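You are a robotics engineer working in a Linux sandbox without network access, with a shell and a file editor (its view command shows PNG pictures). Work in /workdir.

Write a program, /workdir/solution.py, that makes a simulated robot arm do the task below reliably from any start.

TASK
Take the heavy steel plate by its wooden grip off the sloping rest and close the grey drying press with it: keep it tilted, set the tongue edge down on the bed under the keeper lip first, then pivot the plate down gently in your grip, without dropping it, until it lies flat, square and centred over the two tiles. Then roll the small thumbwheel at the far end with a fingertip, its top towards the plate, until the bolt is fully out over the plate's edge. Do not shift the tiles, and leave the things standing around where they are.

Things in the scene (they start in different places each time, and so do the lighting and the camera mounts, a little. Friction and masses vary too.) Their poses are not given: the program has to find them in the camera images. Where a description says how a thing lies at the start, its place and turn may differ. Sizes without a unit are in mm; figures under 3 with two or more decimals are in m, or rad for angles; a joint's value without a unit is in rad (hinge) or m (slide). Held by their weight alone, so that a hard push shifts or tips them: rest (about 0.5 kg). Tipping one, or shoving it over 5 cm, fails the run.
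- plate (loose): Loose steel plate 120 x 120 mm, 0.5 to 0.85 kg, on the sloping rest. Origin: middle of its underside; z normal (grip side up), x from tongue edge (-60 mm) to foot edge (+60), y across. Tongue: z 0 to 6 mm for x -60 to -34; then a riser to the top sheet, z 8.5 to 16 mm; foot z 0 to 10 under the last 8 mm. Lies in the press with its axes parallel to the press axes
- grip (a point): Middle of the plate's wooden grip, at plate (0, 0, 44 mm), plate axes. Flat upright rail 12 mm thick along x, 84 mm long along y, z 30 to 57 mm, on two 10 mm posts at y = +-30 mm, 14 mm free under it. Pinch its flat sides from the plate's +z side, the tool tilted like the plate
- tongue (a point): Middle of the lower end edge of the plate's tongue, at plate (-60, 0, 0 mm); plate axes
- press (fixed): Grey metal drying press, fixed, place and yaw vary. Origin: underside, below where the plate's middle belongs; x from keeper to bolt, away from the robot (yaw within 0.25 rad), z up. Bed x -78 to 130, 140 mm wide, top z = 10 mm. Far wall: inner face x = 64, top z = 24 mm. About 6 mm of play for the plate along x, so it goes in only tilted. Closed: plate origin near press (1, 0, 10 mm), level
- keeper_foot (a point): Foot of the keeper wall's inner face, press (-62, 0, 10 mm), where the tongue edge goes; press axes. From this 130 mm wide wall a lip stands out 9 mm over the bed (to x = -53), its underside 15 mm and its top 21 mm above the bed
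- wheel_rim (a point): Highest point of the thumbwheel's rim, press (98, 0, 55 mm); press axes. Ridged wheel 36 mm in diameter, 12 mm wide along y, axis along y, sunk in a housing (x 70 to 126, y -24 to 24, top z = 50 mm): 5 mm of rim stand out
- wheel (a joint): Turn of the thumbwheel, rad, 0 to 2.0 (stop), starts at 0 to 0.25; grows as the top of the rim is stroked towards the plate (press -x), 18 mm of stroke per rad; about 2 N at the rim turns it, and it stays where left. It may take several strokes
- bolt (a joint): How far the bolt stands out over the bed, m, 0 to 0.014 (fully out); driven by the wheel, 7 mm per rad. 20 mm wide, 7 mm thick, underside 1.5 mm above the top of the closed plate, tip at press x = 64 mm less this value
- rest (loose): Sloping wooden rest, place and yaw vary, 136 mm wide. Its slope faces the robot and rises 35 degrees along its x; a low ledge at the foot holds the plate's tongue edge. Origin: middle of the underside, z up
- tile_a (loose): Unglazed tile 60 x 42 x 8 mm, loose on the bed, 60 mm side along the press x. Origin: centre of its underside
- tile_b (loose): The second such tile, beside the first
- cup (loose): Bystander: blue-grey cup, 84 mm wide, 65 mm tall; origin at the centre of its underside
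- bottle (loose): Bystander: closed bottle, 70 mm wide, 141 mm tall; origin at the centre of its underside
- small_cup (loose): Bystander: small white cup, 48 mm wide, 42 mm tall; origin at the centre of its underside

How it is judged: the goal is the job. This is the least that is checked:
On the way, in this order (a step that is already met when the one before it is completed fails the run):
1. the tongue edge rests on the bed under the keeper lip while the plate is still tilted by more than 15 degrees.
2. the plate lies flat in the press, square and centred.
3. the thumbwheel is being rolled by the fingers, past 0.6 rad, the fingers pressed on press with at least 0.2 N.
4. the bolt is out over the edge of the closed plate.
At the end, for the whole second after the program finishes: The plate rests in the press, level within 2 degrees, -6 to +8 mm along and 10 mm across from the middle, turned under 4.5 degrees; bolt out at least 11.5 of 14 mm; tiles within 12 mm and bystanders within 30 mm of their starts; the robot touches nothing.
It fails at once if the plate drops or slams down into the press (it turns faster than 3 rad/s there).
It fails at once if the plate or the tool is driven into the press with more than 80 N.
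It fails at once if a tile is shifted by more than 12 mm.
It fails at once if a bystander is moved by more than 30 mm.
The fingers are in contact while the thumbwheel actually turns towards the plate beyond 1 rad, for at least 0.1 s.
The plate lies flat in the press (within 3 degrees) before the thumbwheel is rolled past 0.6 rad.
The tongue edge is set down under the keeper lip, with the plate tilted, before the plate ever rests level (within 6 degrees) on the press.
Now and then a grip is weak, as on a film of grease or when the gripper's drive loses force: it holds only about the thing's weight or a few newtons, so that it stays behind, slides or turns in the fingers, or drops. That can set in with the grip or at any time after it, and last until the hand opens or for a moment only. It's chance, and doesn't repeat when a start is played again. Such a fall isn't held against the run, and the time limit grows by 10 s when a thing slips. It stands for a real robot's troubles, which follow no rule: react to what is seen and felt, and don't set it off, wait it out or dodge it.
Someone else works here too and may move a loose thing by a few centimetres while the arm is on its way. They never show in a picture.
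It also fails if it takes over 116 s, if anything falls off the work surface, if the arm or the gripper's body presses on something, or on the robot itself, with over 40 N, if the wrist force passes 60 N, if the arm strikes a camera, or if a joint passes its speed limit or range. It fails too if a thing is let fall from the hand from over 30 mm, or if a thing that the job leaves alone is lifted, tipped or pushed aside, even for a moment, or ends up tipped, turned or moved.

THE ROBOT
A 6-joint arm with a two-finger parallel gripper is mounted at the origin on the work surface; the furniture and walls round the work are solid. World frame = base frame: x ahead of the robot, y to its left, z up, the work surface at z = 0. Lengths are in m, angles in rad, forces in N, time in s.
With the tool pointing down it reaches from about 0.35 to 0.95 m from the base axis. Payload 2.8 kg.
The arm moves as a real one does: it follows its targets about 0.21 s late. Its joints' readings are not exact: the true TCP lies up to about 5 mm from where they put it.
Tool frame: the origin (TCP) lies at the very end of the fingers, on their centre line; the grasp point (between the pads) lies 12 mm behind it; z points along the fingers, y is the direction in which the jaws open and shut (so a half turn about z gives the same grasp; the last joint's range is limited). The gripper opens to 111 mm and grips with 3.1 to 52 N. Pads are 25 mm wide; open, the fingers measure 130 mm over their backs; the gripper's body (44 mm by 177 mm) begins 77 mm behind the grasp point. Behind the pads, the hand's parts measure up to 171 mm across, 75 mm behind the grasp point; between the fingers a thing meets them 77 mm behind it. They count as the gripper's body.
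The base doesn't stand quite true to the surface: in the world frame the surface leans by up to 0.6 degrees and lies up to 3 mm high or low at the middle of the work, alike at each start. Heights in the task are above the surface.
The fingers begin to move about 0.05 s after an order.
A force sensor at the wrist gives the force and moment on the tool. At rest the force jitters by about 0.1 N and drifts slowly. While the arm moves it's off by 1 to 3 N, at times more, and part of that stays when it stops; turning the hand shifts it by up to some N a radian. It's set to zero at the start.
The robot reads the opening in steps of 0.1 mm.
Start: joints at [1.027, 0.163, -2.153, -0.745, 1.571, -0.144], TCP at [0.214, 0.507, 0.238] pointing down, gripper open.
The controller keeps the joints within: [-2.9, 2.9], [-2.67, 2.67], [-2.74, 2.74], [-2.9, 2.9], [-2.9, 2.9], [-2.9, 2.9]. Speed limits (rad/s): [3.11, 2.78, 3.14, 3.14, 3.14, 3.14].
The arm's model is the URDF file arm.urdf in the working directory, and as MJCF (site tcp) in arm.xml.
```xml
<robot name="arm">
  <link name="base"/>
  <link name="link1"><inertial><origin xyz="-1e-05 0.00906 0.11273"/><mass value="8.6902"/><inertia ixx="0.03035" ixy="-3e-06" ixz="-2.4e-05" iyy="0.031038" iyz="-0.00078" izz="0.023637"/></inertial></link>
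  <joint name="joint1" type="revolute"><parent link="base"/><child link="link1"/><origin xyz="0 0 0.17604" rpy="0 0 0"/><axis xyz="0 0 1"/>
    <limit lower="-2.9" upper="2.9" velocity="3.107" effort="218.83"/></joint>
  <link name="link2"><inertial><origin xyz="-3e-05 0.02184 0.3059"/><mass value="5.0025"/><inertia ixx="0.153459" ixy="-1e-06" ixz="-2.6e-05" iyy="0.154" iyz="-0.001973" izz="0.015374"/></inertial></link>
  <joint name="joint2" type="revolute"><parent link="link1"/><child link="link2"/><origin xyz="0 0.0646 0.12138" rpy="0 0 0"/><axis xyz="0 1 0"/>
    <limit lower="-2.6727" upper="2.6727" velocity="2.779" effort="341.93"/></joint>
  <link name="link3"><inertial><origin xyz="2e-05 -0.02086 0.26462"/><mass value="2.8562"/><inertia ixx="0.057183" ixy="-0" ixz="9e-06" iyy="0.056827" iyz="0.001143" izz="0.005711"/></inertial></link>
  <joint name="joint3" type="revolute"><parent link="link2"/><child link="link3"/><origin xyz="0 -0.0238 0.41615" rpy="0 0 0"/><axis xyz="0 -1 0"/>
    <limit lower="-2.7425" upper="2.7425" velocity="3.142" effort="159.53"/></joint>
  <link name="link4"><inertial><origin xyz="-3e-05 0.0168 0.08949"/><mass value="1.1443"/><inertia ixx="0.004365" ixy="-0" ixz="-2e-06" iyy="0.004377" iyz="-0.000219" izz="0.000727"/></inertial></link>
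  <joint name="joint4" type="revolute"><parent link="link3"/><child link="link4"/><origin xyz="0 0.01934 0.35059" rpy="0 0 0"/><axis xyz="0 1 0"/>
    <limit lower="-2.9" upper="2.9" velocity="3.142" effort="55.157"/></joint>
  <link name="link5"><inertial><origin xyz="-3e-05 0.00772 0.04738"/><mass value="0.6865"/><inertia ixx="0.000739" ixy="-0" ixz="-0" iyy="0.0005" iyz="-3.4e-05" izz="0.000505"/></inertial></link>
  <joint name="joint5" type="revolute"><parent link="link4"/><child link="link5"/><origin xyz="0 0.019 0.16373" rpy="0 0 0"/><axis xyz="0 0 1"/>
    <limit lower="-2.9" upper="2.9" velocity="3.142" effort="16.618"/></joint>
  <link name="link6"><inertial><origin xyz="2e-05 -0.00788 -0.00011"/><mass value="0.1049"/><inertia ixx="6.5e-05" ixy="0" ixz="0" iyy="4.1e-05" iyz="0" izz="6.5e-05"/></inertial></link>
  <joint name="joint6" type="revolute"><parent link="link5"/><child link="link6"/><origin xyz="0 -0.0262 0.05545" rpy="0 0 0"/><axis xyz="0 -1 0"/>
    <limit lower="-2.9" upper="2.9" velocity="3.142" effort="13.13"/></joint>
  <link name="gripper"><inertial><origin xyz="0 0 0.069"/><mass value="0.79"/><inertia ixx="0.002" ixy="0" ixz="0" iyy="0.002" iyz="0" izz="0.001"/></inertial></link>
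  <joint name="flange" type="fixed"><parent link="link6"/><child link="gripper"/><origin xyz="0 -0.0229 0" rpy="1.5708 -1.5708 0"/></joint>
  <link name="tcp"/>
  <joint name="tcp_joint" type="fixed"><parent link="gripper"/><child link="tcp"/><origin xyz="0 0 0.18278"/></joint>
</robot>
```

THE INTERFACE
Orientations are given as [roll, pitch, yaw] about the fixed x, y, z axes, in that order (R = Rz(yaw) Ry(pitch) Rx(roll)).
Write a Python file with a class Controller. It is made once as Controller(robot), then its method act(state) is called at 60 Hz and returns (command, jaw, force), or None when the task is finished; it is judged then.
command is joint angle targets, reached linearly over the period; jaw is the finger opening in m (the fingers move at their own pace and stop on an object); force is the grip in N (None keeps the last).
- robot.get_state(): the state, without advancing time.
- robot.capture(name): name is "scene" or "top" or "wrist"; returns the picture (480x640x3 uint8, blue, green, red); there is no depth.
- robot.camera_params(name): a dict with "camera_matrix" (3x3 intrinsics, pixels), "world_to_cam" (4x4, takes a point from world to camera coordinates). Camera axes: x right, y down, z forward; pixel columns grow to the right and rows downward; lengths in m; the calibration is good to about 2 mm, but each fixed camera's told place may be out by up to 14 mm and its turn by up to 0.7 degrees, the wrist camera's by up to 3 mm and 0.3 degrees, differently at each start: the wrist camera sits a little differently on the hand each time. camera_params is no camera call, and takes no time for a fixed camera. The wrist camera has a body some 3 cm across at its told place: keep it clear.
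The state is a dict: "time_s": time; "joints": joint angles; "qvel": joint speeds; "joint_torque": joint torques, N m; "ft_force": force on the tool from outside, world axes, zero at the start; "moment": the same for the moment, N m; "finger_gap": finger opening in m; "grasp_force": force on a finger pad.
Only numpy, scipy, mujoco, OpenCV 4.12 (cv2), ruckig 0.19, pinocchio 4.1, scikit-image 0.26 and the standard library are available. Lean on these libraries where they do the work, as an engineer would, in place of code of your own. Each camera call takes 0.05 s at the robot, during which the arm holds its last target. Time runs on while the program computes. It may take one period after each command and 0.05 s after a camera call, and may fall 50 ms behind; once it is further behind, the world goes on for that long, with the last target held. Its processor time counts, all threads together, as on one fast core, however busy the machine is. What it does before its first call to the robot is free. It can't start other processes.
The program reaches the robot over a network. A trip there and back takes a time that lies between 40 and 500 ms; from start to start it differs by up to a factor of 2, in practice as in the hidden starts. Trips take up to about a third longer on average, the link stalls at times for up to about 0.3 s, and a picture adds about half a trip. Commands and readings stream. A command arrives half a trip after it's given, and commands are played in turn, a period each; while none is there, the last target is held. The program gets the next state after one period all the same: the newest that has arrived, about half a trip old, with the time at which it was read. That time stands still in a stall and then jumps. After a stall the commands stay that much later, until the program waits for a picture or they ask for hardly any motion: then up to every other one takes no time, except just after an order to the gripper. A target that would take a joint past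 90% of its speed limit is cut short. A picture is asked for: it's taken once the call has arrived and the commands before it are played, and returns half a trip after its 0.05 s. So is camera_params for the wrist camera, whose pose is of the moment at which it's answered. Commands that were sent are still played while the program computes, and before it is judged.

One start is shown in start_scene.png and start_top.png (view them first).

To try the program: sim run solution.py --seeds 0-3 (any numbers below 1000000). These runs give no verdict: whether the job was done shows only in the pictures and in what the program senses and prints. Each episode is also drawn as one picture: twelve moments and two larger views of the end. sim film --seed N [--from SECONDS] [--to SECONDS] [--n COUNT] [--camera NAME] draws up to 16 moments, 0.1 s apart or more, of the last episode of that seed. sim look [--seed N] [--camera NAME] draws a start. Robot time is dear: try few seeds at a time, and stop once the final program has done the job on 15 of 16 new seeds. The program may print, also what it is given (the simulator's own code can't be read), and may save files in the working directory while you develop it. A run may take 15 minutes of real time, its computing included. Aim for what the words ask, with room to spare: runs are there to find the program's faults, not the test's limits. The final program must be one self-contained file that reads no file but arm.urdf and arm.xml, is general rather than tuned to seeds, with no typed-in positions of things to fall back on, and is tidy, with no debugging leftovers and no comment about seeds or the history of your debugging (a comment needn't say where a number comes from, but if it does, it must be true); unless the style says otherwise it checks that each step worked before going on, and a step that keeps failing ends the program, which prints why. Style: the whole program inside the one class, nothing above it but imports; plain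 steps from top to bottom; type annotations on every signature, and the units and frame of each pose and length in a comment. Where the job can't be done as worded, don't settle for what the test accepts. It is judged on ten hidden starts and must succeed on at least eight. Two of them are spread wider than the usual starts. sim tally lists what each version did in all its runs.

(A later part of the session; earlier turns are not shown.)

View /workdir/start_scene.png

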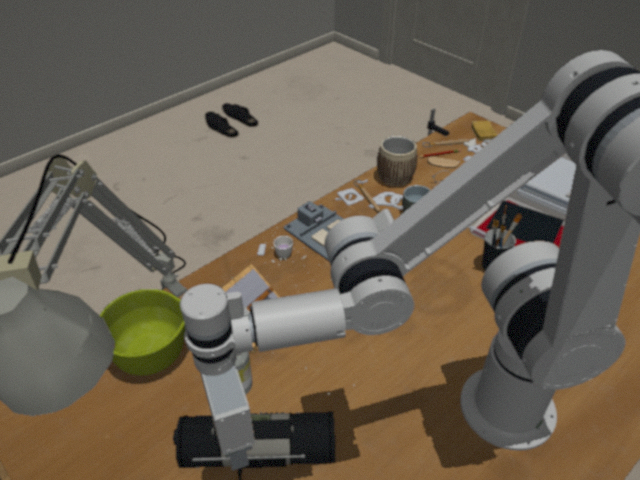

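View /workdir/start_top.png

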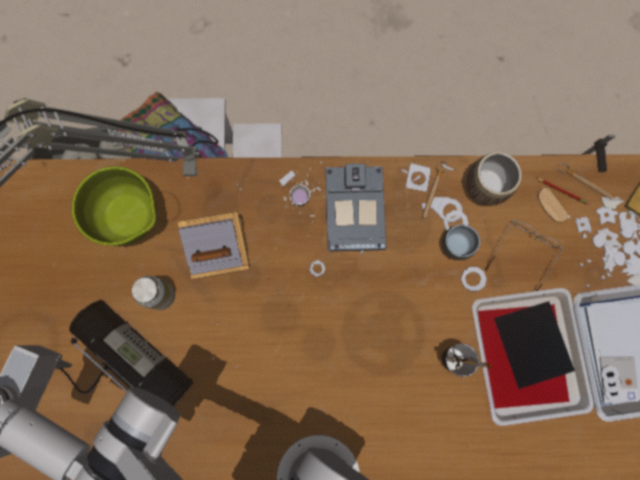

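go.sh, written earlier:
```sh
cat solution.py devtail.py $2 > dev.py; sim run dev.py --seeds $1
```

```bash
cd /workdir && cat -n solution.py | sed -n 1,420p
```

```bash
cd /workdir && cat -n solution.py | sed -n 420,900p; cat go.sh devtail.py inj.py; sim tally
```

```text
     1	import itertools
     2	from collections import deque
     3	from typing import Any, Callable, Generator, Iterable, Optional
     4	
     5	import cv2
     6	import mujoco
     7	import numpy as np
     8	import ruckig
     9	from scipy.ndimage import map_coordinates
    10	from scipy.spatial.transform import Rotation
    11	
    12	
    13	class Controller:
    14	    """Closes the drying press with the steel plate, then bolts it.
    15	
    16	    Lengths are in m, angles in rad, forces in N, times in s. A pose is a 4x4 matrix, in the
    17	    world frame unless its comment names another. Steps are generators that yield once a period.
    18	    """
    19	
    20	    Steps = Generator[None, None, Any]
    21	
    22	    class Setback(Exception):
    23	        """The plate has to be found and taken anew."""
    24	
    25	    DT = 1 / 60
    26	    # Boxes (x from, x to, half width in y, z from, z to), m.
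    27	    PRESS = np.array([[-78, 130, 70, 0, 10], [-78, -53, 65, 10, 31],  # press frame
    28	                      [64, 70, 65, 10, 24], [70, 126, 24, 10, 50]]) / 1000
    29	    PLATE = np.array([[-60, -34, 60, 0, 6], [-34, 60, 60, 8.5, 16],  # plate frame
    30	                      [52, 60, 60, 0, 10]]) / 1000
    31	    RAIL = np.array([[-6, 6, 42, 30, 57]]) / 1000  # plate frame
    32	    REST_TILT = np.radians(35)
    33	    REST_HEIGHT = 0.059  # plate origin above the work surface while on the rest, m
    34	    ENTRY_TILT = np.radians(28)  # of the plate as it enters the press
    35	    GRIP_FORCE = 50.0  # N
    36	    SOFT_FORCE = 16.0  # N; lets the plate give in the fingers where it meets the press
    37	    LAST_TRY = 82.0  # s; a try begun later would leave no time for the wheel
    38	    JOINT_RANGE = np.array([2.9, 2.67, 2.74, 2.9, 2.9, 2.9])  # either way from zero, rad
    39	    # Rough capsules round the robot: body, the two ends in that body's frame (m), radius (m).
    40	    CAPSULES = {
    41	        "base": ("world", (0, 0, 0, 0, 0, 0.2), 0.075),
    42	        "shoulder": ("link1", (0, -0.06, 0.121, 0, 0.1, 0.121), 0.085),
    43	        "upper_arm": ("link2", (0, 0.025, 0, 0, 0.025, 0.416), 0.04),
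    44	        "elbow": ("link2", (0, -0.08, 0.416, 0, 0.06, 0.416), 0.065),
    45	        "forearm": ("link3", (0, -0.025, 0, 0, -0.025, 0.35), 0.03),
    46	        "wrist_drive": ("link4", (0, -0.06, 0, 0, 0.03, 0), 0.05),
    47	        "wrist_tube": ("link4", (0, 0.019, 0, 0, 0.019, 0.2), 0.038),
    48	        "wrist_head": ("link5", (0, -0.03, 0.055, 0, 0.05, 0.055), 0.03),
    49	        "camera": ("gripper", (0, 0, 0, 0.065, 0.01, 0.02), 0.025),
    50	        "fingers": ("gripper", (0, -0.045, 0.165, 0, 0.045, 0.165), 0.02),
    51	    }
    52	
    53	    def __init__(self, robot: Any) -> None:
    54	        cv2.setNumThreads(1)
    55	        self.build_model()
    56	        self.robot = robot
    57	        self.state = robot.get_state()
    58	        self.q = np.array(self.state["joints"], float)  # joint targets, rad
    59	        self.jaw, self.force = 0.111, self.GRIP_FORCE  # orders to the gripper, m and N
    60	        self.recent = deque([self.state], maxlen=600)  # readings, oldest first
    61	        self.held = np.eye(4)  # pose of the plate in the tool frame
    62	        self.holding = False
    63	        self.rest: Optional[np.ndarray] = None  # pose of the plate as it lay on the rest
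    64	        self.sightings: list = []  # views of the plate since it was last let go
    65	        self.steps = self.job()
    66	
    67	    def act(self, state: dict) -> Optional[tuple]:
    68	        self.state = state
    69	        if state["time_s"] > self.recent[-1]["time_s"]:
    70	            self.recent.append(state)
    71	        try:
    72	            if self.holding and not 0.008 < state["finger_gap"] < 0.018:
    73	                self.holding = False
    74	                self.plate = self.pose([0, 0, -0.03]) @ self.hand() @ self.held
    75	                tool = self.fk(self.q)  # the empty fingers must not sink onto the fallen plate
    76	                tool[2, 3] = max(tool[2, 3], self.hand()[2, 3] + 0.005)
    77	                self.aim(tool)
    78	                self.steps.throw(self.Setback("the plate slipped out of the fingers"))
    79	            else:
    80	                next(self.steps)
    81	        except StopIteration:
    82	            return None
    83	        except RuntimeError as why:
    84	            print(f"Stopped at {state['time_s']:.1f} s: {why}")
    85	            return None
    86	        return self.q, self.jaw, self.force
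    87	
    88	    # ------------------------------------------------------------------ the job
    89	
    90	    def job(self) -> Steps:
    91	        self.survey()
    92	        yield from self.measure_press()
    93	        while self.state["time_s"] < self.LAST_TRY:
    94	            try:
    95	                yield from self.grasp_plate()
    96	                yield from self.lift_plate()
    97	                yield from self.carry_plate()
    98	                yield from self.seat_tongue()
    99	                yield from self.pivot_plate()
   100	            except self.Setback as why:
   101	                print(f"At {self.state['time_s']:.1f} s: {why}")
   102	            yield from self.let_go()
   103	            yield from self.find_plate()
   104	            if self.is_closed():
   105	                break
   106	        else:
   107	            raise RuntimeError("the plate does not come to lie in the press")
   108	        yield from self.roll_wheel()
   109	        print(f"Closed and bolted at {self.state['time_s']:.1f} s")
   110	
   111	    def survey(self) -> None:
   112	        """Finds the press, the plate and the bottle roughly, in the top camera's picture."""
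   113	        wrist = self.robot.camera_params("wrist")
   114	        self.lens = np.array(wrist["camera_matrix"])
   115	        self.mount = np.linalg.inv(wrist["world_to_cam"] @ self.fk(self.q))  # camera, tool frame
   116	        top = self.robot.camera_params("top")
   117	        camera = top["camera_matrix"] @ np.array(top["world_to_cam"])[:3]
   118	        image = self.robot.capture("top")
   119	        grey = self.greyness(image)
   120	        middle = np.array([0.55, 0.0])  # of the arm's reach, world x and y, m
   121	        turns = np.arange(-0.4, 0.41, 0.05)
   122	        press_score, self.press = self.match(
   123	            grey, camera, self.pose([*middle, 0]), (0.3, 0.5), turns,
   124	            [((-0.098, 0.15, 0.09, 0.01), -1.0), ((-0.078, 0.13, 0.07, 0.01), 1.0)])
   125	        plate_score, self.plate = self.match_plate(
   126	            grey, camera, self.pose([*middle, self.REST_HEIGHT], 0, self.REST_TILT), (0.3, 0.5))
   127	        if min(press_score, plate_score) < 0.45:
   128	            raise RuntimeError("the press or the plate is not in the top picture")
   129	        self.data.mocap_pos[0, :2] = self.find_bottle(image, grey, camera)
   130	
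   131	    def measure_press(self) -> Steps:
   132	        """Two opposite wrist views give the pose of the press and the camera's true mount."""
   133	        rough = self.press
   134	        doubt = [0.03, 0.03, 0.004, 0.008, 0.008, 0.1]  # press frame, m and rad
   135	        last_side = np.sign(self.choose_grasp()[0][1, 0])
   136	        views = []
   137	        for side in (-last_side, last_side):
   138	            above = self.pose([0.025, 0, 0.18]) @ self.downward(side * np.pi / 2)  # press frame
   139	            yield from self.travel(self.press @ above)
   140	            views.append((yield from self.look()))
   141	            self.press, mount, share = self.fit(views, self.press, self.PRESS, self.PRESS[:0], doubt,
   142	                                                reach=50 / len(views) ** 2, calibrate=len(views) > 1)
   143	            if share < 0.4:
   144	                raise RuntimeError("the wrist camera can't make out the press")
   145	        self.mount = mount
   146	        error = self.press[:2, 3] - rough[:2, 3]  # of the top camera, world x and y, m
   147	        self.plate[:2, 3] += error
   148	        self.data.mocap_pos[0, :2] += error
   149	
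   150	    def grasp_plate(self) -> Steps:
   151	        """Sights the plate from just above until it is where it was thought to be, and pinches it."""
   152	        self.jaw = 0.111
   153	        for _ in range(5):
   154	            grasp, room = self.choose_grasp()
   155	            if room < -0.01:
   156	                raise RuntimeError("the arm has no room to take the plate to the press")
   157	            yield from self.travel(self.hover(self.plate, grasp))
   158	            view = yield from self.look()
   159	            expected = self.plate
   160	            _, guess = self.match_plate(view["grey"], self.camera(view), expected, (0.07, 0.07), 0.5)
   161	            plate, share = self.fit_plate([view], guess, [0.02, 0.02, 0.02, 0.04, 0.04, 0.1], 25)
   162	            if share < 0.55:
   163	                yield from self.find_plate()
   164	                continue
   165	            self.plate = plate
   166	            shift, turn = self.difference(expected, plate)
   167	            if shift < 0.015 and turn < 0.12:
   168	                break
   169	        else:
   170	            raise RuntimeError("the plate can't be made out from above its grip")
   171	        if self.sightings and shift < 0.008:
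   172	            self.plate, _ = self.fit_plate(self.sightings + [view], expected, [0.01] * 3 + [0.04] * 3, 6)
   173	        if self.rest is None:
   174	            self.rest = self.plate
   175	        self.held = np.linalg.inv(grasp)
   176	        self.jaw, free = 0.07, self.felt()
   177	        if (yield from self.push(self.plate @ grasp, 0.07, lambda: self.strain(free) > 10)):
   178	            raise self.Setback("the fingers met something on the way to the grip")
   179	        yield from self.settle()
   180	        on_rest = self.plate[2, 0] > np.sin(self.ENTRY_TILT)
   181	        self.jaw, self.force = 0.0, self.GRIP_FORCE if on_rest else self.SOFT_FORCE
   182	        yield from self.until(lambda: self.state["grasp_force"] > 0.7 * self.force, 2.5)
   183	        if not 0.010 < self.state["finger_gap"] < 0.017:
   184	            raise self.Setback("the fingers did not close on the grip")
   185	        if self.state["grasp_force"] < 0.5 * self.force:
   186	            raise self.Setback("the grip is too weak")
   187	        self.holding = True
   188	
   189	    def lift_plate(self) -> Steps:
   190	        """Lifts the plate tilted. If it slides in the fingers, it goes back onto the rest."""
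   191	        start = self.fk(self.q) @ self.held
   192	        yaw, tilt = np.arctan2(start[1, 0], start[0, 0]), np.arcsin(start[2, 0])
   193	        tongue = (start @ [-0.06, 0, 0, 1])[:3]  # world, m
   194	        raised = self.pose(tongue, yaw, max(tilt, self.ENTRY_TILT)) @ self.pose([0.06, 0, 0])
   195	        x, y, z = self.tongue(start)
   196	        if -0.066 < x < -0.047 and abs(y) < 0.06 and z < 0.012:
   197	            # Under the lip it can only be swung up and drawn out the way it went in.
   198	            yield from self.carry_to(self.pose([0, 0, 0.002]) @ start, 0.02)
   199	            yield from self.swing(-0.053, y, self.ENTRY_TILT)
   200	            yield from self.carry_to(self.entry(-0.045, 0.006, y=y), 0.03)
   201	            self.force = self.GRIP_FORCE
   202	            yield from self.carry_to(self.entry(-0.044, 0.03, y=y), 0.05)
   203	            return
   204	        yield from self.carry_to(self.pose([0, 0, 0.035]) @ raised, 0.06)
   205	        self.force = self.GRIP_FORCE
   206	        shift, turn = yield from self.check_hold()
   207	        if tilt > self.ENTRY_TILT and (shift > 0.007 or turn > 0.08):
   208	            yield from self.carry_to(self.pose([0, 0, 0.005]) @ start, 0.05)
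   209	            yield from self.settle()
   210	            yield from self.touch(np.array([0, 0, -0.01]), self.felt(), 3.0)
   211	            raise self.Setback("the plate slid in the fingers")
   212	
   213	    def carry_plate(self) -> Steps:
   214	        """Carries the plate low, but clear of the rest and the press, to just above the lip."""
   215	        start, goal = self.fk(self.q) @ self.held, self.entry(-0.04, 0.045)
   216	        rise = self.pose([0, 0, self.headroom(start, goal)])
   217	        yield from self.carry_to(rise @ start, 0.1)
   218	        for s in self.profile(self.difference(start, goal)[0], 0.2, 0.4):
   219	            self.aim(rise @ self.arc(start, goal, s) @ np.linalg.inv(self.held))
   220	            yield
   221	        yield from self.carry_to(self.entry(-0.042, 0.032), 0.08)
   222	
   223	    def seat_tongue(self) -> Steps:
   224	        """Threads the tongue between the lip and the tiles, and sets it down by the keeper wall."""
   225	        for _ in range(3):
   226	            self.force = self.GRIP_FORCE
   227	            yield from self.check_hold()
   228	            self.hanging = self.felt()  # force on the tool with the plate free, world axes, N
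   229	            if (yield from self.thread_tongue()) and (yield from self.land_tongue()):
   230	                return
   231	            z = self.tongue(self.hand() @ self.held)[2]
   232	            yield from self.carry_to(self.entry(-0.045, z + 0.005), 0.02)
   233	            yield from self.carry_to(self.entry(-0.042, 0.032), 0.04)
   234	        raise RuntimeError("the tongue does not go under the keeper lip")
   235	
   236	    def thread_tongue(self) -> Steps:
   237	        """Returns whether the tongue got to just above the bed, at the lip, without a knock."""
   238	        for x, z, speed in ((-0.0455, 0.007, 0.02), (-0.054, 0.0035, 0.012)):  # m, m, m/s
   239	            goal = self.entry(x, z) @ np.linalg.inv(self.held)
   240	            if (yield from self.push(goal, speed, lambda: self.strain(self.hanging) > 9)):
   241	                return False
   242	        return True
   243	
   244	    def land_tongue(self) -> Steps:
   245	        """Sinks the tongue under the lip until the bed is felt; returns whether it was.
   246	
   247	        In contact the joints lag badly once they reverse, so the plate already turns slowly the
   248	        way it is going to pivot."""
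   249	        self.force = self.SOFT_FORCE
   250	        for t in np.arange(0, 4.5, self.DT):
   251	            x, tilt = max(-0.054 - 0.003 * t, -0.058), self.ENTRY_TILT - 0.035 * t
   252	            self.aim(self.entry(x, 0.0035 - 0.0022 * t, tilt) @ np.linalg.inv(self.held))
   253	            yield
   254	            if (self.felt(3) - self.hanging)[2] > 2.5:
   255	                read_x, _, z = self.tongue(self.hand() @ self.held)
   256	                self.aim(self.entry(x, z - 0.0003, tilt) @ np.linalg.inv(self.held))
   257	                return read_x < -0.052 and z < 0.005
   258	        return False
   259	
   260	    def pivot_plate(self) -> Steps:
   261	        """Swings the plate down about its tongue edge until the bed bears it."""
   262	        yield from self.until(lambda: False, 0.4)
   263	        yield from self.swing(-0.0602, 0.0, 0.006)
   264	        yield from self.settle()
   265	        yield from self.touch(-0.002 * self.press[:3, 2], self.hanging, 7.5, 0.002)
   266	        self.plate = self.hand() @ self.held
   267	
   268	    def let_go(self) -> Steps:
   269	        """Opens the hand and, if the grip is still between the fingers, raises it clear."""
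   270	        self.holding, self.jaw = False, 0.07
   271	        astride = self.state["finger_gap"] > 0.008
   272	        if not (yield from self.until(lambda: self.state["finger_gap"] > 0.03, 2.5)):
   273	            raise RuntimeError("the gripper does not open")
   274	        if astride:
   275	            yield from self.move(self.pose([0, 0, 0.05]) @ self.fk(self.q), 0.15)
   276	        self.jaw = 0.111
   277	
   278	    def find_plate(self) -> Steps:
   279	        """Looks down from two places on where the plate was last. It may lie there still, or have
   280	        fallen: flat, onto the rest, or propped up on something."""
   281	        last = self.plate
   282	        yaw = np.arctan2(last[1, 0], last[0, 0])
   283	        side = np.sign(self.fk(self.q)[:3, 0] @ last[:3, 1])
   284	        self.sightings = []
   285	        for x in (-0.025, 0.045):
   286	            above = self.pose([x, -0.02 * side, 0]) @ self.downward(side * np.pi / 2)
   287	            yield from self.travel(self.pose([*last[:2, 3], 0.18], yaw) @ above)
   288	            self.sightings.append(self.anchor((yield from self.look())))
   289	        self.plate, best = self.fit_plate(self.sightings, last, [0.01] * 3 + [0.04] * 3, 12)
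   290	        if best > 0.65:
   291	            return
   292	        view = self.sightings[0]
   293	        lies = [(0, 0, 0), (0.012, 0, 0), (0.02, 0.15, 0), (0.03, 0.33, 0), (0.02, 0, 0.25),
   294	                (0.02, 0, -0.25), (0.045, 0.4, 0.4), (0.045, 0.4, -0.4),
   295	                (self.REST_HEIGHT, self.REST_TILT, 0)]  # height (m), tilt and roll (rad)
   296	        for height, tilt, roll in lies:
   297	            around = (self.pose([*last[:2, 3], self.press[2, 3] + height], yaw, tilt)
   298	                      @ self.nudge([0, 0, 0, roll, 0, 0]))
   299	            _, guess = self.match_plate(view["grey"], self.camera(view), around, (0.11, 0.11), 0.8, 0.1)
   300	            plate, share = self.fit_plate(self.sightings, guess, [0.02] * 3 + [0.15] * 3, 25)
   301	            if share > best:
   302	                self.plate, best = plate, share
   303	        if best < 0.35:
   304	            raise RuntimeError("the plate is not to be seen lying grip up")
   305	
   306	    def is_closed(self) -> bool:
   307	        """Judged mostly by the grip, which shows best: a plate propped on a wall holds it 7 mm high."""
   308	        plate = np.linalg.inv(self.press) @ self.plate  # press frame
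   309	        grip_top = (plate @ [0, 0, 0.057, 1])[:3] - [0.001, 0, 0.0675]  # off its place, m
   310	        turns = Rotation.from_matrix(plate[:3, :3]).as_euler("ZYX")
   311	        return bool(np.all(np.abs(grip_top) < [0.006, 0.008, 0.0045])
   312	                    and np.all(np.abs(turns) < [0.06, 0.09, 0.06]))
   313	
   314	    def roll_wheel(self) -> Steps:
   315	        """Strokes the rim with the shut fingers' tips until the wheel is felt to be at its stop."""
   316	        def tip(x: float, z: float) -> np.ndarray:
   317	            """Tool pose at x and z (m, press axes) from the top of the rim."""
   318	            return self.press @ self.pose([0.098 + x, 0, 0.055 + z]) @ self.downward(0)
   319	
   320	        self.jaw = 0.0
   321	        yield from self.travel(tip(0.008, 0.05))
   322	        yield from self.move(tip(0.008, 0.006), 0.08)
   323	        yield from self.settle()
   324	        free, rolled = self.felt(), 0.0
   325	        for _ in range(7):
   326	            if not (yield from self.touch(-0.012 * self.press[:3, 2], free, 5.0)):
   327	                raise RuntimeError("the fingers do not find the thumbwheel")
   328	            began = self.state["time_s"]
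   329	            rim = (np.linalg.inv(tip(0, 0)) @ self.fk(self.q))[2, 3] * -1  # height as felt, m
   330	            yield from self.move(tip(-0.013, rim), 0.014)
   331	            yield from self.move(tip(-0.014, rim + 0.005), 0.03)
   332	            yield from self.move(tip(0.008, rim + 0.0035), 0.06)
   333	            yield from self.settle(0.0)
   334	            length, drag = self.stroke_felt(began, free)
   335	            rolled += length
   336	            if drag > 5.0 and rolled > 0.03:
   337	                break
   338	        else:
   339	            raise RuntimeError("the thumbwheel is not felt to reach its stop")
   340	        yield from self.move(tip(0.008, 0.025), 0.1)
   341	        self.jaw = 0.111
   342	        yield from self.move(tip(-0.04, 0.06), 0.1)
   343	        yield from self.settle()
   344	
   345	    def stroke_felt(self, began: float, free: np.ndarray) -> tuple:
   346	        """How far (m) the fingers went pressed on the rim since time began (s), and the most drag
   347	        (N) that they met for a fifth of a second. free is the force felt out of contact."""
   348	        states = [state for state in self.recent if state["time_s"] >= began]
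   349	        forces = (np.array([state["ft_force"] for state in states]) - free) @ self.press[:3, :3]
   350	        along = np.array([self.fk(state["joints"])[:3, 3] for state in states]) @ self.press[:3, 0]
   351	        pressed = forces[:, 2] > 2.5
   352	        length = np.ptp(along[pressed]) if pressed.any() else 0.0
   353	        return length, np.convolve(forces[:, 0], np.ones(12) / 12).max()
   354	
   355	    def check_hold(self) -> Steps:
   356	        """Measures how the plate sits in the fingers; returns by how much (m, rad) that changed."""
   357	        view = yield from self.look()
   358	        expected = view["hand"] @ self.held
   359	        plate, share = self.fit_plate([view], expected, [0.001, 0.01, 0.01, 0.1, 0.005, 0.005], 20)
   360	        if share < 0.5:
   361	            tries = [self.fit_plate([view], expected @ self.nudge([0, 0, -0.01, roll, 0, 0]),
   362	                                    [0.001, 0.01, 0.01, 0.2, 0.02, 0.005], 40)
   363	                     for roll in (-0.5, -0.25, 0, 0.25, 0.5)]
   364	            plate, share = max([(plate, share + 0.1)] + tries, key=lambda found: found[1])
   365	        self.held = np.linalg.inv(view["hand"]) @ plate
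   366	        return self.difference(expected, plate)
   367	
   368	    # ------------------------------------------------------------------ planning
   369	
   370	    def entry(self, x: float, z: float, tilt: float = ENTRY_TILT, y: float = 0.0) -> np.ndarray:
   371	        """Plate pose with the tongue edge at press x and y (m) and z (m) above the bed."""
   372	        return self.press @ self.pose([x, y, 0.01 + z], 0, tilt) @ self.pose([0.06, 0, 0])
   373	
   374	    def tongue(self, plate: np.ndarray) -> np.ndarray:
   375	        """Press x and y (m) of a plate pose's tongue edge, and its height (m) above the bed."""
   376	        return (np.linalg.inv(self.press) @ plate @ [-0.06, 0, 0, 1])[:3] - [0, 0, 0.01]
   377	
   378	    def hover(self, plate: np.ndarray, grasp: np.ndarray) -> np.ndarray:
   379	        """Tool pose backed off from a grasp (plate frame), from where the whole plate is in sight."""
   380	        back = (0.075 + 0.015 * grasp[2, 0]) / -grasp[2, 2]  # along the tool, m
   381	        return plate @ self.pose([0.018, 0, 0]) @ grasp @ self.pose([-0.015, 0, -back])
   382	
   383	    def choose_grasp(self) -> tuple:
   384	        """Tool pose in the plate frame: on the grip, leant about the jaw axis no more than it
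   385	        takes to keep the folded arm clear of itself and of the bottle. Also that clearance (m)."""
   386	        above = self.entry(-0.04, 0.06)
   387	        lifted = self.pose([0, 0, 0.045]) @ self.plate
   388	        stops = [self.plate, lifted, above, self.entry(-0.058, 0), self.entry(-0.06, 0, 0)]
   389	        stops += [self.arc(lifted, above, s) for s in (0.2, 0.4, 0.6, 0.8)]
   390	        # The camera rides on the upper side of a leant hand, unless the last joint can't turn so far.
   391	        ways = [(side * lean, side) for lean in (0, 10, 20, 27, 33, 39, 45, 52) for side in (-1, 1)]
   392	        ways += [(-side * lean, side) for lean in (10, 20, 27, 33, 39) for side in (-1, 1)]
   393	        best, best_room = None, -np.inf
   394	        for lean, side in ways:
   395	            grasp = (self.nudge([0, 0, 0.043, np.radians(lean), 0, 0])
   396	                     @ self.downward(side * np.pi / 2) @ self.pose([0, 0, 0.012]))
   397	            room = np.inf
   398	            for tool in [self.hover(self.plate, grasp)] + [stop @ grasp for stop in stops]:
   399	                if room > best_room:
   400	                    room = min(room, self.room(self.solve(tool)))
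   401	            if room > best_room:
   402	                best, best_room = grasp, room
   403	            if room > 0.03:
   404	                break
   405	        return best, best_room
   406	
   407	    def arc(self, start: np.ndarray, goal: np.ndarray, share: float) -> np.ndarray:
   408	        """Plate pose part of the way from start to goal. To spare the elbow, the way curves round
   409	        the base and the plate is tilted a little less in the middle."""
   410	        plate = self.blend(start, goal, share) @ self.pose([0, 0, 0], 0, -0.4 * share * (1 - share))
   411	        radius = (1 - share) * np.hypot(*start[:2, 3]) + share * np.hypot(*goal[:2, 3])
   412	        plate[:2, 3] *= radius / np.hypot(*plate[:2, 3])
   413	        return plate
   414	
   415	    def headroom(self, start: np.ndarray, goal: np.ndarray) -> float:
   416	        """How much higher (m) than on the arc from start to goal the plate must be carried."""
   417	        x, y = np.meshgrid(np.linspace(-0.06, 0.06, 7), np.linspace(-0.06, 0.06, 7))
   418	        underside = np.stack([x.ravel(), y.ravel(), 0 * x.ravel(), 0 * x.ravel() + 1])  # plate frame
   419	        swept = np.hstack([self.arc(start, goal, s) @ underside for s in np.linspace(0, 1, 30)])
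   420	        x, y, z, _ = np.linalg.inv(self.rest) @ swept
```

```text
   420	        x, y, z, _ = np.linalg.inv(self.rest) @ swept
   421	        over = (np.abs(x) < 0.09) & (np.abs(y) < 0.085)
   422	        need = [0.0, np.max((0.018 - z[over]) / self.rest[2, 2], initial=0)]
   423	        x, y, z, _ = np.linalg.inv(self.press) @ swept
   424	        for x0, x1, half, _, top in self.PRESS:
   425	            over = (x > x0 - 0.01) & (x < x1 + 0.01) & (np.abs(y) < half + 0.01)
   426	            need.append(np.max(top + 0.012 - z[over], initial=0))
   427	        return max(need)
   428	
   429	    def build_model(self) -> None:
   430	        spec = mujoco.MjSpec.from_file("arm.xml")
   431	        for name, (body, ends, radius) in self.CAPSULES.items():
   432	            spec.body(body).add_geom(name=name, type=mujoco.mjtGeom.mjGEOM_CAPSULE, fromto=ends,
   433	                                     size=[radius, 0, 0])
   434	        spec.body("gripper").add_geom(name="hand", type=mujoco.mjtGeom.mjGEOM_BOX, pos=[0, 0, 0.053],
   435	                                      size=[0.022, 0.0885, 0.043])
   436	        bottle = spec.worldbody.add_body(mocap=True, pos=[0, 0, 0.0705])
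   437	        bottle.add_geom(name="bottle", type=mujoco.mjtGeom.mjGEOM_CYLINDER, size=[0.035, 0.0705, 0])
   438	        plate = spec.worldbody.add_body(mocap=True)
   439	        plate.add_geom(name="plate", type=mujoco.mjtGeom.mjGEOM_BOX, pos=[0, 0, 0.02],
   440	                       size=[0.065, 0.065, 0.037])
   441	        self.model = spec.compile()
   442	        self.data = mujoco.MjData(self.model)
   443	        pairs = [("wrist_drive", "base"), ("wrist_drive", "shoulder"), ("wrist_drive", "upper_arm"),
   444	                 ("wrist_tube", "upper_arm"), ("wrist_head", "upper_arm"), ("wrist_head", "elbow"),
   445	                 ("wrist_head", "forearm")]
   446	        pairs += [(name, "bottle") for name in ("forearm", "wrist_drive", "wrist_tube", "wrist_head",
   447	                                                "hand", "camera", "fingers")]
   448	        pairs += [(name, "plate") for name in ("hand", "camera", "fingers")]
   449	        self.pairs = [(self.model.geom(a).id, self.model.geom(b).id) for a, b in pairs]
   450	
   451	    def room(self, q: np.ndarray, mind_plate: bool = False) -> float:
   452	        """The arm's least clearance (m) from itself, the bottle and, if asked, the plate; negative
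   453	        out of the joints' range."""
   454	        if np.any(np.abs(q) > self.JOINT_RANGE - 0.02):
   455	            return -1.0
   456	        self.data.mocap_pos[1] = self.plate[:3, 3] if mind_plate else [0, 0, -1]
   457	        mujoco.mju_mat2Quat(self.data.mocap_quat[1], self.plate[:3, :3].flatten())
   458	        self.fk(q)
   459	        return min(mujoco.mj_geomDistance(self.model, self.data, a, b, 0.1, None)
   460	                   for a, b in self.pairs)
   461	
   462	    # ------------------------------------------------------------------ motion
   463	
   464	    def travel(self, goal: np.ndarray) -> Steps:
   465	        """Quick joint move to a tool pose, by way of a higher point if the direct way is tight."""
   466	        end = self.solve(goal)
   467	        if self.room(end) < -0.01:
   468	            raise RuntimeError("a pose is out of the arm's reach")
   469	        enough = min(0.03, self.room(self.q, True) - 0.005, self.room(end, True) - 0.005)
   470	        halfway = (self.q + end) / 2
   471	        middle = self.blend(self.fk(self.q), goal, 0.5)
   472	        middle[:3, :3] = self.fk(halfway)[:3, :3]
   473	        vias = [halfway] + [self.ik(self.pose([out, 0, up]) @ middle, halfway)
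   474	                            for up in (0.03, 0.06, 0.1, 0.15) for out in (0, 0.05, 0.1)]
   475	        best, best_room = None, -np.inf
   476	        for via in vias:
   477	            bulge = via - halfway
   478	            length = np.abs(end - self.q) + 4 * np.abs(bulge)
   479	            s = self.profile(np.max(length * [2, 2, 2, 1.3, 1.3, 1]), 2.2, 4.5)[:, None]
   480	            path = self.q + s * (end - self.q) + 4 * s * (1 - s) * bulge
   481	            room = min(self.room(q, True) for q in path[::3])
   482	            if room > best_room:
   483	                best, best_room = path, room
   484	            if room >= enough:
   485	                break
   486	        if best_room < min(enough, 0.003):
   487	            raise RuntimeError("the arm finds no free way")
   488	        for self.q in best:
   489	            yield
   490	
   491	    def move(self, goal: np.ndarray, speed: float) -> Steps:
   492	        """Straight move of the tool at up to speed (m/s)."""
   493	        yield from self.push(goal, speed, lambda: False)
   494	
   495	    def carry_to(self, plate: np.ndarray, speed: float) -> Steps:
   496	        """Straight move of the held plate to a pose, at up to speed (m/s)."""
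   497	        yield from self.move(plate @ np.linalg.inv(self.held), speed)
   498	
   499	    def push(self, goal: np.ndarray, speed: float, met: Callable[[], bool]) -> Steps:
   500	        """Straight move of the tool that ends early if met(); returns whether it did. The targets
   501	        run ahead of the readings, so they are then taken back to where the tool was read to be."""
   502	        start = self.fk(self.q)
   503	        shift, turn = self.difference(start, goal)
   504	        for s in self.profile(max(shift, 0.2 * turn), speed, 0.4):
   505	            if met():
   506	                way = goal[:3, 3] - start[:3, 3]
   507	                gone = way @ (self.hand() - start)[:3, 3] / max(shift, 1e-4) ** 2
   508	                self.aim(self.blend(start, goal, np.clip(gone, -0.2, s)))
   509	                return True
   510	            self.aim(self.blend(start, goal, s))
   511	            yield
   512	        return False
   513	
   514	    def touch(self, way: np.ndarray, free: np.ndarray, force: float, speed: float = 0.003) -> Steps:
   515	        """Creeps along way (m, world axes) until opposed by force (N) more than the force free that
   516	        is felt out of contact; returns whether it was."""
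   517	        def met() -> bool:
   518	            return (free - self.felt(3)) @ way / np.linalg.norm(way) > force
   519	
   520	        return ((yield from self.push(self.pose(way) @ self.fk(self.q), speed, met))
   521	                or (yield from self.until(met, 0.6)))
   522	
   523	    def swing(self, end_x: float, end_y: float, end_tilt: float) -> Steps:
   524	        """Turns the held plate to end_tilt about its tongue edge, which keeps its height and slides
   525	        to press end_x and end_y (m). The readings steer out what the joints' friction adds."""
   526	        start = np.linalg.inv(self.press) @ self.fk(self.q) @ self.held  # plate, press frame
   527	        tongue, tilt = self.tongue(self.press @ start), np.arcsin(start[2, 0])
   528	        skew = np.linalg.inv(self.entry(tongue[0], tongue[2], tilt, tongue[1])) @ self.press @ start
   529	        trim, before = np.zeros(2), self.felt()  # press x and y, m; world axes, N
   530	        for s in self.profile(abs(end_tilt - tilt), 0.15, 0.15):
   531	            if self.strain(before) > 25:
   532	                self.aim(self.hand())
   533	                self.plate = self.hand() @ self.held
   534	                raise self.Setback("something keeps the plate from turning")
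   535	            wanted = tongue[:2] + s * ([end_x, end_y] - tongue[:2])
   536	            miss = wanted - self.tongue(self.hand() @ self.held)[:2]
   537	            trim = np.clip(trim + 0.6 * miss * self.DT, [-0.002, -0.005], [0.002, 0.005])
   538	            x, y = wanted + trim
   539	            plate = self.entry(x, tongue[2], tilt + s * (end_tilt - tilt), y)
   540	            self.aim(plate @ self.blend(skew, np.eye(4), s) @ np.linalg.inv(self.held))
   541	            yield
   542	
   543	    def settle(self, dwell: float = 0.2) -> Steps:
   544	        """Holds until the readings have caught up with the targets, and then for dwell (s)."""
   545	        yield from self.until(lambda: self.difference(self.hand(), self.fk(self.q))[0] < 0.0015, 1.3)
   546	        yield from self.until(lambda: False, dwell)
   547	
   548	    def until(self, done: Callable[[], bool], patience: float) -> Steps:
   549	        """Holds until done() or for patience (s); returns which."""
   550	        for _ in range(round(patience / self.DT)):
   551	            if done():
   552	                return True
   553	            yield
   554	        return False
   555	
   556	    def profile(self, length: float, speed: float, acceleration: float) -> np.ndarray:
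   557	        """Share of a jerk-limited move that is done at the end of each period."""
   558	        length = max(length, 1e-5)
   559	        order, path = ruckig.InputParameter(1), ruckig.Trajectory(1)
   560	        order.current_position, order.target_position = [0.0], [length]
   561	        order.max_velocity, order.max_acceleration = [speed], [acceleration]
   562	        order.max_jerk = [8 * acceleration]
   563	        ruckig.Ruckig(1).calculate(order, path)
   564	        times = np.linspace(0, path.duration, int(path.duration / self.DT) + 2)[1:]
   565	        return np.array([path.at_time(t)[0][0] for t in times]) / length
   566	
   567	    def felt(self, count: int = 12) -> np.ndarray:
   568	        """Force on the tool (N, world axes), averaged over the newest readings."""
   569	        newest = itertools.islice(reversed(self.recent), count)
   570	        return np.mean([state["ft_force"] for state in newest], axis=0)
   571	
   572	    def strain(self, free: np.ndarray) -> float:
   573	        """How far (N) the force on the tool is from the force free that is felt out of contact."""
   574	        return float(np.linalg.norm(self.felt(3) - free))
   575	
   576	    def hand(self) -> np.ndarray:
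   577	        """The tool pose as last read."""
   578	        return self.fk(self.state["joints"])
   579	
   580	    def aim(self, tool: np.ndarray) -> None:
   581	        q = self.ik(tool, self.q)
   582	        if np.any(np.abs(q) > self.JOINT_RANGE):
   583	            raise RuntimeError("a joint would leave its range")
   584	        self.q = q
   585	
   586	    def solve(self, tool: np.ndarray) -> np.ndarray:
   587	        """Joints for a tool pose, with the elbow up and the wrist as at the start."""
   588	        bearing = np.arctan2(tool[1, 3], tool[0, 3])
   589	        spin = (bearing - np.arctan2(tool[1, 0], tool[0, 0]) + np.pi) % (2 * np.pi) - np.pi
   590	        return self.ik(tool, np.array([bearing, 0.7, -2.2, -1.6, np.pi / 2, spin]))
   591	
   592	    def ik(self, tool: np.ndarray, q: np.ndarray) -> np.ndarray:
   593	        jacobian = np.zeros((6, 6))
   594	        for _ in range(30):
   595	            now = self.fk(q)
   596	            turn = cv2.Rodrigues(tool[:3, :3] @ now[:3, :3].T)[0][:, 0]
   597	            error = np.concatenate([tool[:3, 3] - now[:3, 3], turn])
   598	            if np.abs(error).max() < 1e-5:
   599	                return q
   600	            mujoco.mj_comPos(self.model, self.data)
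   601	            mujoco.mj_jacSite(self.model, self.data, jacobian[:3], jacobian[3:], 0)
   602	            step = np.linalg.solve(jacobian, error)
   603	            q = q + step * min(1.0, 0.4 / np.abs(step).max())
   604	        return np.full(6, 2 * np.pi)
   605	
   606	    def fk(self, q: np.ndarray) -> np.ndarray:
   607	        self.data.qpos[:] = q
   608	        mujoco.mj_kinematics(self.model, self.data)
   609	        tool = np.eye(4)
   610	        tool[:3, :3], tool[:3, 3] = self.data.site_xmat[0].reshape(3, 3), self.data.site_xpos[0]
   611	        return tool
   612	
   613	    # ------------------------------------------------------------------ vision
   614	
   615	    def look(self) -> Steps:
   616	        """Takes a wrist picture at rest; returns it with the maps that the fits work on."""
   617	        yield from self.until(lambda: np.abs(self.state["joints"] - self.q).max() < 0.003, 1.6)
   618	        yield from self.until(lambda: False, 0.1)
   619	        image = self.robot.capture("wrist")
   620	        self.state = self.robot.get_state()
   621	        self.recent.extend([self.state] * 3)
   622	        return self.read_picture(image, self.hand(), self.state["finger_gap"])
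   623	
   624	    def read_picture(self, image: np.ndarray, hand: np.ndarray, gap: float) -> dict:
   625	        """A view: the tool pose and maps of a wrist picture taken with the fingers gap (m) apart."""
   626	        smooth = cv2.GaussianBlur(image.astype(np.float32), (0, 0), 0.7)
   627	        blue, red = smooth[..., 0], smooth[..., 2]
   628	        view = {"image": image, "hand": hand, "gap": gap,
   629	                "wood": (red - blue) / (red + blue + 8), "light": red + blue + 8,
   630	                "grey": self.greyness(image), "hidden": np.zeros(red.shape, np.uint8)}
   631	        # The hand's body fills the bottom of the picture, and the fingers reach up from there.
   632	        view["hidden"][370:] = 1
   633	        for side in (-1, 1):
   634	            finger = np.array([[x, side * (gap / 2 + y), z] for x in (-0.016, 0.016)  # tool frame, m
   635	                               for y, z in ((-0.002, 0.003), (0.009, 0.003), (-0.002, -0.06),
   636	                                            (0.022, -0.06))])
   637	            self.fill(view["hidden"], self.project(self.camera(view) @ hand, finger), 1)
   638	        view["grey"][view["hidden"] > 0] = 0.5
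   639	        view["press"] = self.silhouette(self.camera(view) @ self.press, self.PRESS)
   640	        view["lip"] = self.silhouette(self.camera(view) @ self.press, self.PRESS[1:2])
   641	        return view
   642	
   643	    def anchor(self, view: dict) -> dict:
   644	        """Corrects a view's tool pose by the press, if that is in sight: the joints have some play."""
   645	        seen, _, share = self.fit([view], self.press, self.PRESS, self.PRESS[:0],
   646	                                  [0.003, 0.003, 0.001, 0.002, 0.002, 0.005], 12)
   647	        if share < 0.6:
   648	            return view
   649	        return self.read_picture(view["image"], self.press @ np.linalg.inv(seen) @ view["hand"],
   650	                                 view["gap"])
   651	
   652	    def camera(self, view: dict) -> np.ndarray:
   653	        """3x4 matrix from world points to a wrist view's pixels."""
   654	        return self.lens @ np.linalg.inv(view["hand"] @ self.mount)[:3]
   655	
   656	    def greyness(self, image: np.ndarray) -> np.ndarray:
   657	        """1 on grey things and 0 on wood, in light or shade."""
   658	        saturation = cv2.cvtColor(cv2.GaussianBlur(image, (3, 3), 0), cv2.COLOR_BGR2HSV)[..., 1]
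   659	        return np.clip((0.55 - saturation.astype(np.float32) / 255) / 0.2, 0, 1)
   660	
   661	    def overhead(self, values: np.ndarray, camera: np.ndarray, middle: np.ndarray,
< truncated lines 243-298 >
...ate, share
   718	
   719	    def fit(self, views: list, guess: np.ndarray, grey: np.ndarray, wood: np.ndarray, doubt: list,
   720	            reach: float, calibrate: bool = False) -> tuple:
   721	        """Fits a thing of grey and wooden boxes to the edges in wrist views. doubt is the spread
   722	        of the guess (3 m and 3 rad, the thing's frame) and reach the first search range (pixels).
   723	        Returns its pose, the camera's mount and the share of the outline that was found."""
   724	        spread = np.concatenate([doubt, np.repeat([0.002, 0.003], 3) * (1 if calibrate else 1e-3)])
   725	
   726	        def cameras(x: np.ndarray) -> list:
   727	            mount, pose = self.mount @ self.nudge(x[6:]), guess @ self.nudge(x[:6])
   728	            return [self.lens @ (np.linalg.inv(view["hand"] @ mount) @ pose)[:3] for view in views]
   729	
   730	        def misses(x: np.ndarray) -> np.ndarray:
   731	            return np.concatenate([np.sum((self.project(camera, points) - pixels) * normals, axis=1)
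   732	                                   for camera, (points, normals, pixels, _) in zip(cameras(x), found)])
   733	
   734	        x = np.zeros(12)
   735	        for radius in [reach / 2 ** i for i in range(5) if reach / 2 ** i > 4] + [3, 3]:
   736	            found = [self.edges(view, camera, grey, wood, radius)
   737	                     for view, camera in zip(views, cameras(x))]
   738	            slopes = np.array([misses(x + step) - misses(x) for step in np.diag(spread) / 1000]).T * 1000
   739	            for _ in range(5):
   740	                miss = misses(x)
   741	                weight = 1 / (9 + (12 * miss / radius) ** 2)
   742	                x = x - spread * np.linalg.solve(slopes.T @ (weight[:, None] * slopes) + np.eye(12),
   743	                                                 slopes.T @ (weight * miss) + x / spread)
   744	        share = np.sum(np.abs(misses(x)) < 1.5) / max(60, sum(edge[3] for edge in found))
   745	        return guess @ self.nudge(x[:6]), self.mount @ self.nudge(x[6:]), share
   746	
   747	    def edges(self, view: dict, camera: np.ndarray, grey: np.ndarray, wood: np.ndarray,
   748	              radius: float) -> tuple:
   749	        """Looks across a thing's outline, radius pixels either way, for the step from grey to wood;
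   750	        where the plate lies before something grey, for a step in brightness close by.
   751	        Returns the points (m, the thing's frame), normals and pixels found, and the number tried."""
   752	        on_grey, on_wood = self.silhouette(camera, grey), self.silhouette(camera, wood)
   753	        outer, normals = self.outline(camera, grey)
   754	        pixels = self.project(camera, outer)
   755	        keep = self.sample(on_grey | on_wood, pixels + 3 * normals) == 0
   756	        keep &= self.sample(on_wood, pixels - 3 * normals) == 0
   757	        inner, outward = self.outline(camera, wood)
   758	        backed = self.sample(on_grey, self.project(camera, inner) + 4 * outward) == 1
   759	        points = np.vstack([outer[keep], inner[backed]])
   760	        normals = np.vstack([normals[keep], -outward[backed]])
   761	        is_outer = np.arange(len(points)) < keep.sum()
   762	        hidden = view["hidden"] | view["lip"] if len(wood) else view["hidden"]
   763	        keep = self.sample(hidden, self.project(camera, points)) == 0
   764	        points, normals, is_outer = points[keep], normals[keep], is_outer[keep]
   765	        pixels = self.project(camera, points)
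   766	
   767	        offset, height = self.step_across(view["wood"], pixels, normals, radius, False)
   768	        found = height > 0.09
   769	        if len(wood):
   770	            found &= ~(is_outer & (self.sample(view["press"], pixels + 3 * normals) == 1))
   771	            if radius < 8:
   772	                other, height = self.step_across(view["light"], pixels, normals, radius, True)
   773	                # Against the bright plate, the colour step of the grip's shaded side lies too far in.
   774	                shaded = ~is_outer & (height > 0.4) & (np.abs(other - offset) < 2)
   775	                offset = np.where(found & ~shaded, offset, other)
   776	                found |= is_outer & (height > 0.08)
   777	        return points[found], normals[found], (pixels + offset[:, None] * normals)[found], len(points)
   778	
   779	    def step_across(self, values: np.ndarray, pixels: np.ndarray, normals: np.ndarray, radius: float,
   780	                    relative: bool) -> tuple:
   781	        """Offset (pixels) and height of the steepest rise of a map along each normal; if relative,
   782	        of the steepest rise or fall, as a share of the level there."""
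   783	        offsets = np.arange(-radius - 2, radius + 2.1, 0.5)
   784	        across = self.sample(values, pixels[:, None] + offsets[:, None] * normals[:, None], 1)
   785	        steps, offsets = across[:, 6:] - across[:, :-6], offsets[3:-3]
   786	        if relative:
   787	            steps = np.abs(steps) / across.mean(axis=1, keepdims=True)
   788	        peak = np.argmax((steps * (1 - 0.3 * np.abs(offsets) / radius))[:, 1:-1], axis=1) + 1
   789	        left, top, right = (steps[np.arange(len(peak)), peak + i] for i in (-1, 0, 1))
   790	        fine = np.clip(0.5 * (left - right) / np.minimum(left - 2 * top + right, -1e-6), -1, 1)
   791	        return offsets[peak] + 0.5 * fine, top
   792	
   793	    def silhouette(self, camera: np.ndarray, boxes: np.ndarray) -> np.ndarray:
   794	        mask = np.zeros((480, 640), np.uint8)
   795	        for box in boxes:
   796	            self.fill(mask, self.project(camera, self.corners(box)), 1)
   797	        return mask
   798	
   799	    def outline(self, camera: np.ndarray, boxes: np.ndarray) -> tuple:
   800	        """Points 3 mm apart round each box's silhouette, and their outward normals in the picture."""
   801	        points, normals = [np.zeros((0, 3))], [np.zeros((0, 2))]
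   802	        for box in boxes:
   803	            corners = self.corners(box)
   804	            pixels = self.project(camera, corners)
   805	            hull = cv2.convexHull(pixels.astype(np.float32), returnPoints=False)[:, 0]
   806	            for a, b in zip(hull, np.roll(hull, -1)):
   807	                length = np.linalg.norm(corners[b] - corners[a])
   808	                shares = np.arange(0.005, length - 0.004, 0.003) / length
   809	                along = (pixels[b] - pixels[a]) / np.linalg.norm(pixels[b] - pixels[a])
   810	                points.append(corners[a] + shares[:, None] * (corners[b] - corners[a]))
   811	                normals.append(np.tile([along[1], -along[0]], (len(shares), 1)))
   812	        return np.vstack(points), np.vstack(normals)
   813	
   814	    # ------------------------------------------------------------------ geometry
   815	
   816	    @staticmethod
   817	    def pose(place: Iterable[float], yaw: float = 0.0, tilt: float = 0.0) -> np.ndarray:
   818	        """Pose at place (m), turned by yaw about z, its x axis rising by tilt."""
   819	        pose = np.eye(4)
   820	        pose[:3, :3], pose[:3, 3] = Rotation.from_euler("ZY", [yaw, -tilt]).as_matrix(), place
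   821	        return pose
   822	
   823	    @staticmethod
   824	    def downward(yaw: float) -> np.ndarray:
   825	        """Tool pose pointing down a frame's z axis, with the camera's side at yaw."""
   826	        return Controller.pose([0, 0, 0], yaw) @ np.diag([1.0, -1.0, -1.0, 1.0])
   827	
   828	    @staticmethod
   829	    def nudge(change: Iterable[float]) -> np.ndarray:
   830	        """Pose from a shift (m) and a rotation vector (rad)."""
   831	        change, pose = np.array(change, float), np.eye(4)
   832	        pose[:3, :3], pose[:3, 3] = cv2.Rodrigues(change[3:])[0], change[:3]
   833	        return pose
   834	
   835	    @staticmethod
   836	    def blend(start: np.ndarray, goal: np.ndarray, share: float) -> np.ndarray:
   837	        change = np.linalg.inv(start) @ goal
   838	        turn = Rotation.from_matrix(change[:3, :3]).as_rotvec()
   839	        return start @ Controller.nudge(share * np.concatenate([change[:3, 3], turn]))
   840	
   841	    @staticmethod
   842	    def difference(a: np.ndarray, b: np.ndarray) -> tuple:
   843	        """Distance (m) and angle (rad) between two poses."""
   844	        return (np.linalg.norm(a[:3, 3] - b[:3, 3]),
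   845	                Rotation.from_matrix(a[:3, :3].T @ b[:3, :3]).magnitude())
   846	
   847	    @staticmethod
   848	    def corners(box: np.ndarray) -> np.ndarray:
   849	        return np.array(list(itertools.product(box[:2], (-box[2], box[2]), box[3:])))
   850	
   851	    @staticmethod
   852	    def project(camera: np.ndarray, points: np.ndarray) -> np.ndarray:
   853	        rays = points @ camera[:, :3].T + camera[:, 3]
   854	        return rays[:, :2] / rays[:, 2:]
   855	
   856	    @staticmethod
   857	    def fill(mask: np.ndarray, pixels: np.ndarray, value: int) -> None:
   858	        cv2.fillConvexPoly(mask, cv2.convexHull(np.round(16 * pixels).astype(np.int32)), value, shift=4)
   859	
   860	    @staticmethod
   861	    def sample(values: np.ndarray, pixels: np.ndarray, order: int = 0) -> np.ndarray:
   862	        """Values at pixels (column, row). Off the picture a mask reads 1, a smooth map its border."""
   863	        return map_coordinates(values, [pixels[..., 1], pixels[..., 0]], order=order, cval=1,
   864	                               mode="nearest" if order else "constant")
cat solution.py devtail.py $2 > dev.py; sim run dev.py --seeds $1


import pickle, os, time, traceback, inspect
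_Base = Controller
def _show(T): return np.r_[T[:3,3]*1e3, Rotation.from_matrix(T[:3,:3]).as_euler('ZYX',degrees=True)].round(1)
class Controller(_Base):
    def __init__(s, robot):
        np.set_printoptions(precision=2,suppress=True,linewidth=170)
        s.L=[];s.V=[];s.E=[]
        super().__init__(robot)
    def say(s,*a): print('%.1f'%s.state['time_s'],*a)
    def act(s, st):
        s.L.append(np.r_[st['time_s'],s.q,st['joints'],st['ft_force'],st['moment'],st['finger_gap'],st['grasp_force']])
        try: r=super().act(st)
        except Exception: traceback.print_exc(file=__import__('sys').stdout); r=None
        if r is None or len(s.L)%600==0: s.dump()
        return r
    def dump(s):
        if not hasattr(s,'tag'): s.tag='%d_%d'%tuple(s.rough[:2,3]*1e3); print('tag',s.tag)
        pickle.dump(dict(L=np.array(s.L),V=s.V,E=s.E,press=s.press,mount=s.mount,lens=s.lens,held=getattr(s,'held',None),plate=s.plate),open('d/r_%s.pkl'%s.tag,'wb'))
    def survey(s):
        super().survey(); s.rough=s.press.copy(); s.say('survey',_show(s.press),_show(s.plate),s.data.mocap_pos[0])
    def read_picture(s,image,hand,gap):
        if not s.V or s.V[-1]['image'] is not image: s.V.append(dict(image=image,hand=hand,t=s.state['time_s'],gap=gap,held=s.held,plate=s.plate))
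        return super().read_picture(image,hand,gap)
    def stroke_felt(s,*a):
        r=super().stroke_felt(*a); s.say('  stroke %.1f mm drag %.1f'%(r[0]*1e3,r[1])); return r
    def is_closed(s):
        r=super().is_closed(); T=np.linalg.inv(s.press)@s.plate; s.say('CLOSED' if r else 'not closed',_show(T),'grip',(T@[0,0,.057,1])[:3]*1e3); return r
    def fit(s,views,guess,*a,**k):
        r=super().fit(views,guess,*a,**k)
        if len(a[1]) or k.get('calibrate'): s.say('  fit#%d'%(len(s.V)-1),_show(r[0])[[2,4,5]],'vs guess',_show(np.linalg.inv(guess)@r[0]),np.round(r[2:],2))
        return r
    def choose_grasp(s):
        g,r=super().choose_grasp(); s.say('  lean %.0f side %.0f'%(np.degrees(np.arctan2(g[1,2],-g[2,2])),np.sign(g[1,0])),'room %.0f'%(1e3*r)); return g,r
    def match_plate(s,g,c,around,span,*a):
        r=super().match_plate(g,c,around,span,*a)
        if span[0]<.1: s.say('  match %.2f moved'%r[0],(r[1]-around)[:2,3]*1e3)
        return r
    def headroom(s,*a):
        h=super().headroom(*a); s.say('  headroom',round(h,3)); return h
    def touch(s,*a,**k):
        r=yield from super().touch(*a,**k)
        T=np.linalg.inv(s.press)@s.fk(s.q)
        s.say('  touch',r,(T@s.held@[-.06,0,0,1])[:3]*1e3 if s.holding else T[:3,3]*1e3,s.felt(3)); return r
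def _wrap(n):
    def f(s,*a,**k):
        s.E.append((s.state['time_s'],n)); r=yield from getattr(_Base,n)(s,*a,**k)
        s.say(n,'->',r if not isinstance(r,(dict,np.ndarray)) else '','F',s.felt(),'gap %.1f g %.0f'%(s.state['finger_gap']*1e3,s.state['grasp_force']),'tongue',s.tongue(s.hand()@s.held)*1e3,'tilt %.1f'%np.degrees(np.arcsin((np.linalg.inv(s.press)@s.hand()@s.held)[2,0]))); return r
    setattr(Controller,n,f)
for _n,_f in list(vars(_Base).items()):
    if inspect.isgeneratorfunction(_f) and _n not in ('job','look','touch','move','travel','until','settle','push','carry_to','swing','check_hold','let_go','find_plate','thread_tongue','measure_press','carry_plate','roll_wheel','seat_tongue','lift_plate'): _wrap(_n)

_C2=Controller
class Controller(_C2):
    t0=None; over=False
    PLAN={578:('lift_plate',0.0),454:('carry_plate',1.2),486:('seat_tongue',2.0),494:('pivot_plate',1.2)}
    def act(s,st):
        r=super().act(st)
        if r is None or not hasattr(s,'rough') or s.over: return r
        name,dt=s.PLAN[round(s.rough[0,3]*1e3)]
        T=[t for t,n in s.E if n==name]
        if T and st['time_s']>T[0]+dt:
            if s.jaw>0.02: s.over=True; return r
            if s.t0 is None: s.t0=1; s.say('INJECT')
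            return r[0],r[1],3.1
        return r
for _n in ('lift_plate','carry_plate','seat_tongue'): _wrap(_n)
version 1, probe.py: 2 runs, on seeds 0-1; peak wrist force 0 N, highest fall 0 mm, largest shift of a thing to be left alone 0 mm
version 2, probe2.py: 3 runs, on seeds 1-3; peak wrist force 4 N, highest fall 0 mm, largest shift of a thing to be left alone 0 mm
version 3, dev.py: 1 runs, on seeds 3; peak wrist force 44 N, highest fall 0 mm, largest shift of a thing to be left alone 1 mm
version 4, dev.py: 2 runs, on seeds 1-2; peak wrist force 43 N, highest fall 0 mm, largest shift of a thing to be left alone 0 mm
version 5, dev.py: 3 runs, on seeds 18,22,44; peak wrist force 29 N, highest fall 0 mm, largest shift of a thing to be left alone 0 mm
version 6, dev.py: 3 runs, on seeds 22,31,44; peak wrist force 34 N, highest fall 0 mm, largest shift of a thing to be left alone 1 mm
version 7, dev.py: 5 runs, on seeds 100-104; peak wrist force 27 N, highest fall 0 mm, largest shift of a thing to be left alone 15 mm
version 8, dev.py: 4 runs, on seeds 100-103; peak wrist force 58 N, highest fall 36 mm, largest shift of a thing to be left alone 34 mm
version 9, dev.py: 8 runs, on seeds 200-207; peak wrist force 67 N, highest fall 0 mm, largest shift of a thing to be left alone 58 mm
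version 10, dev.py: 2 runs, on seeds 22,204; peak wrist force 26 N, highest fall 0 mm, largest shift of a thing to be left alone 1 mm
The program as it stands hasn't run.
```

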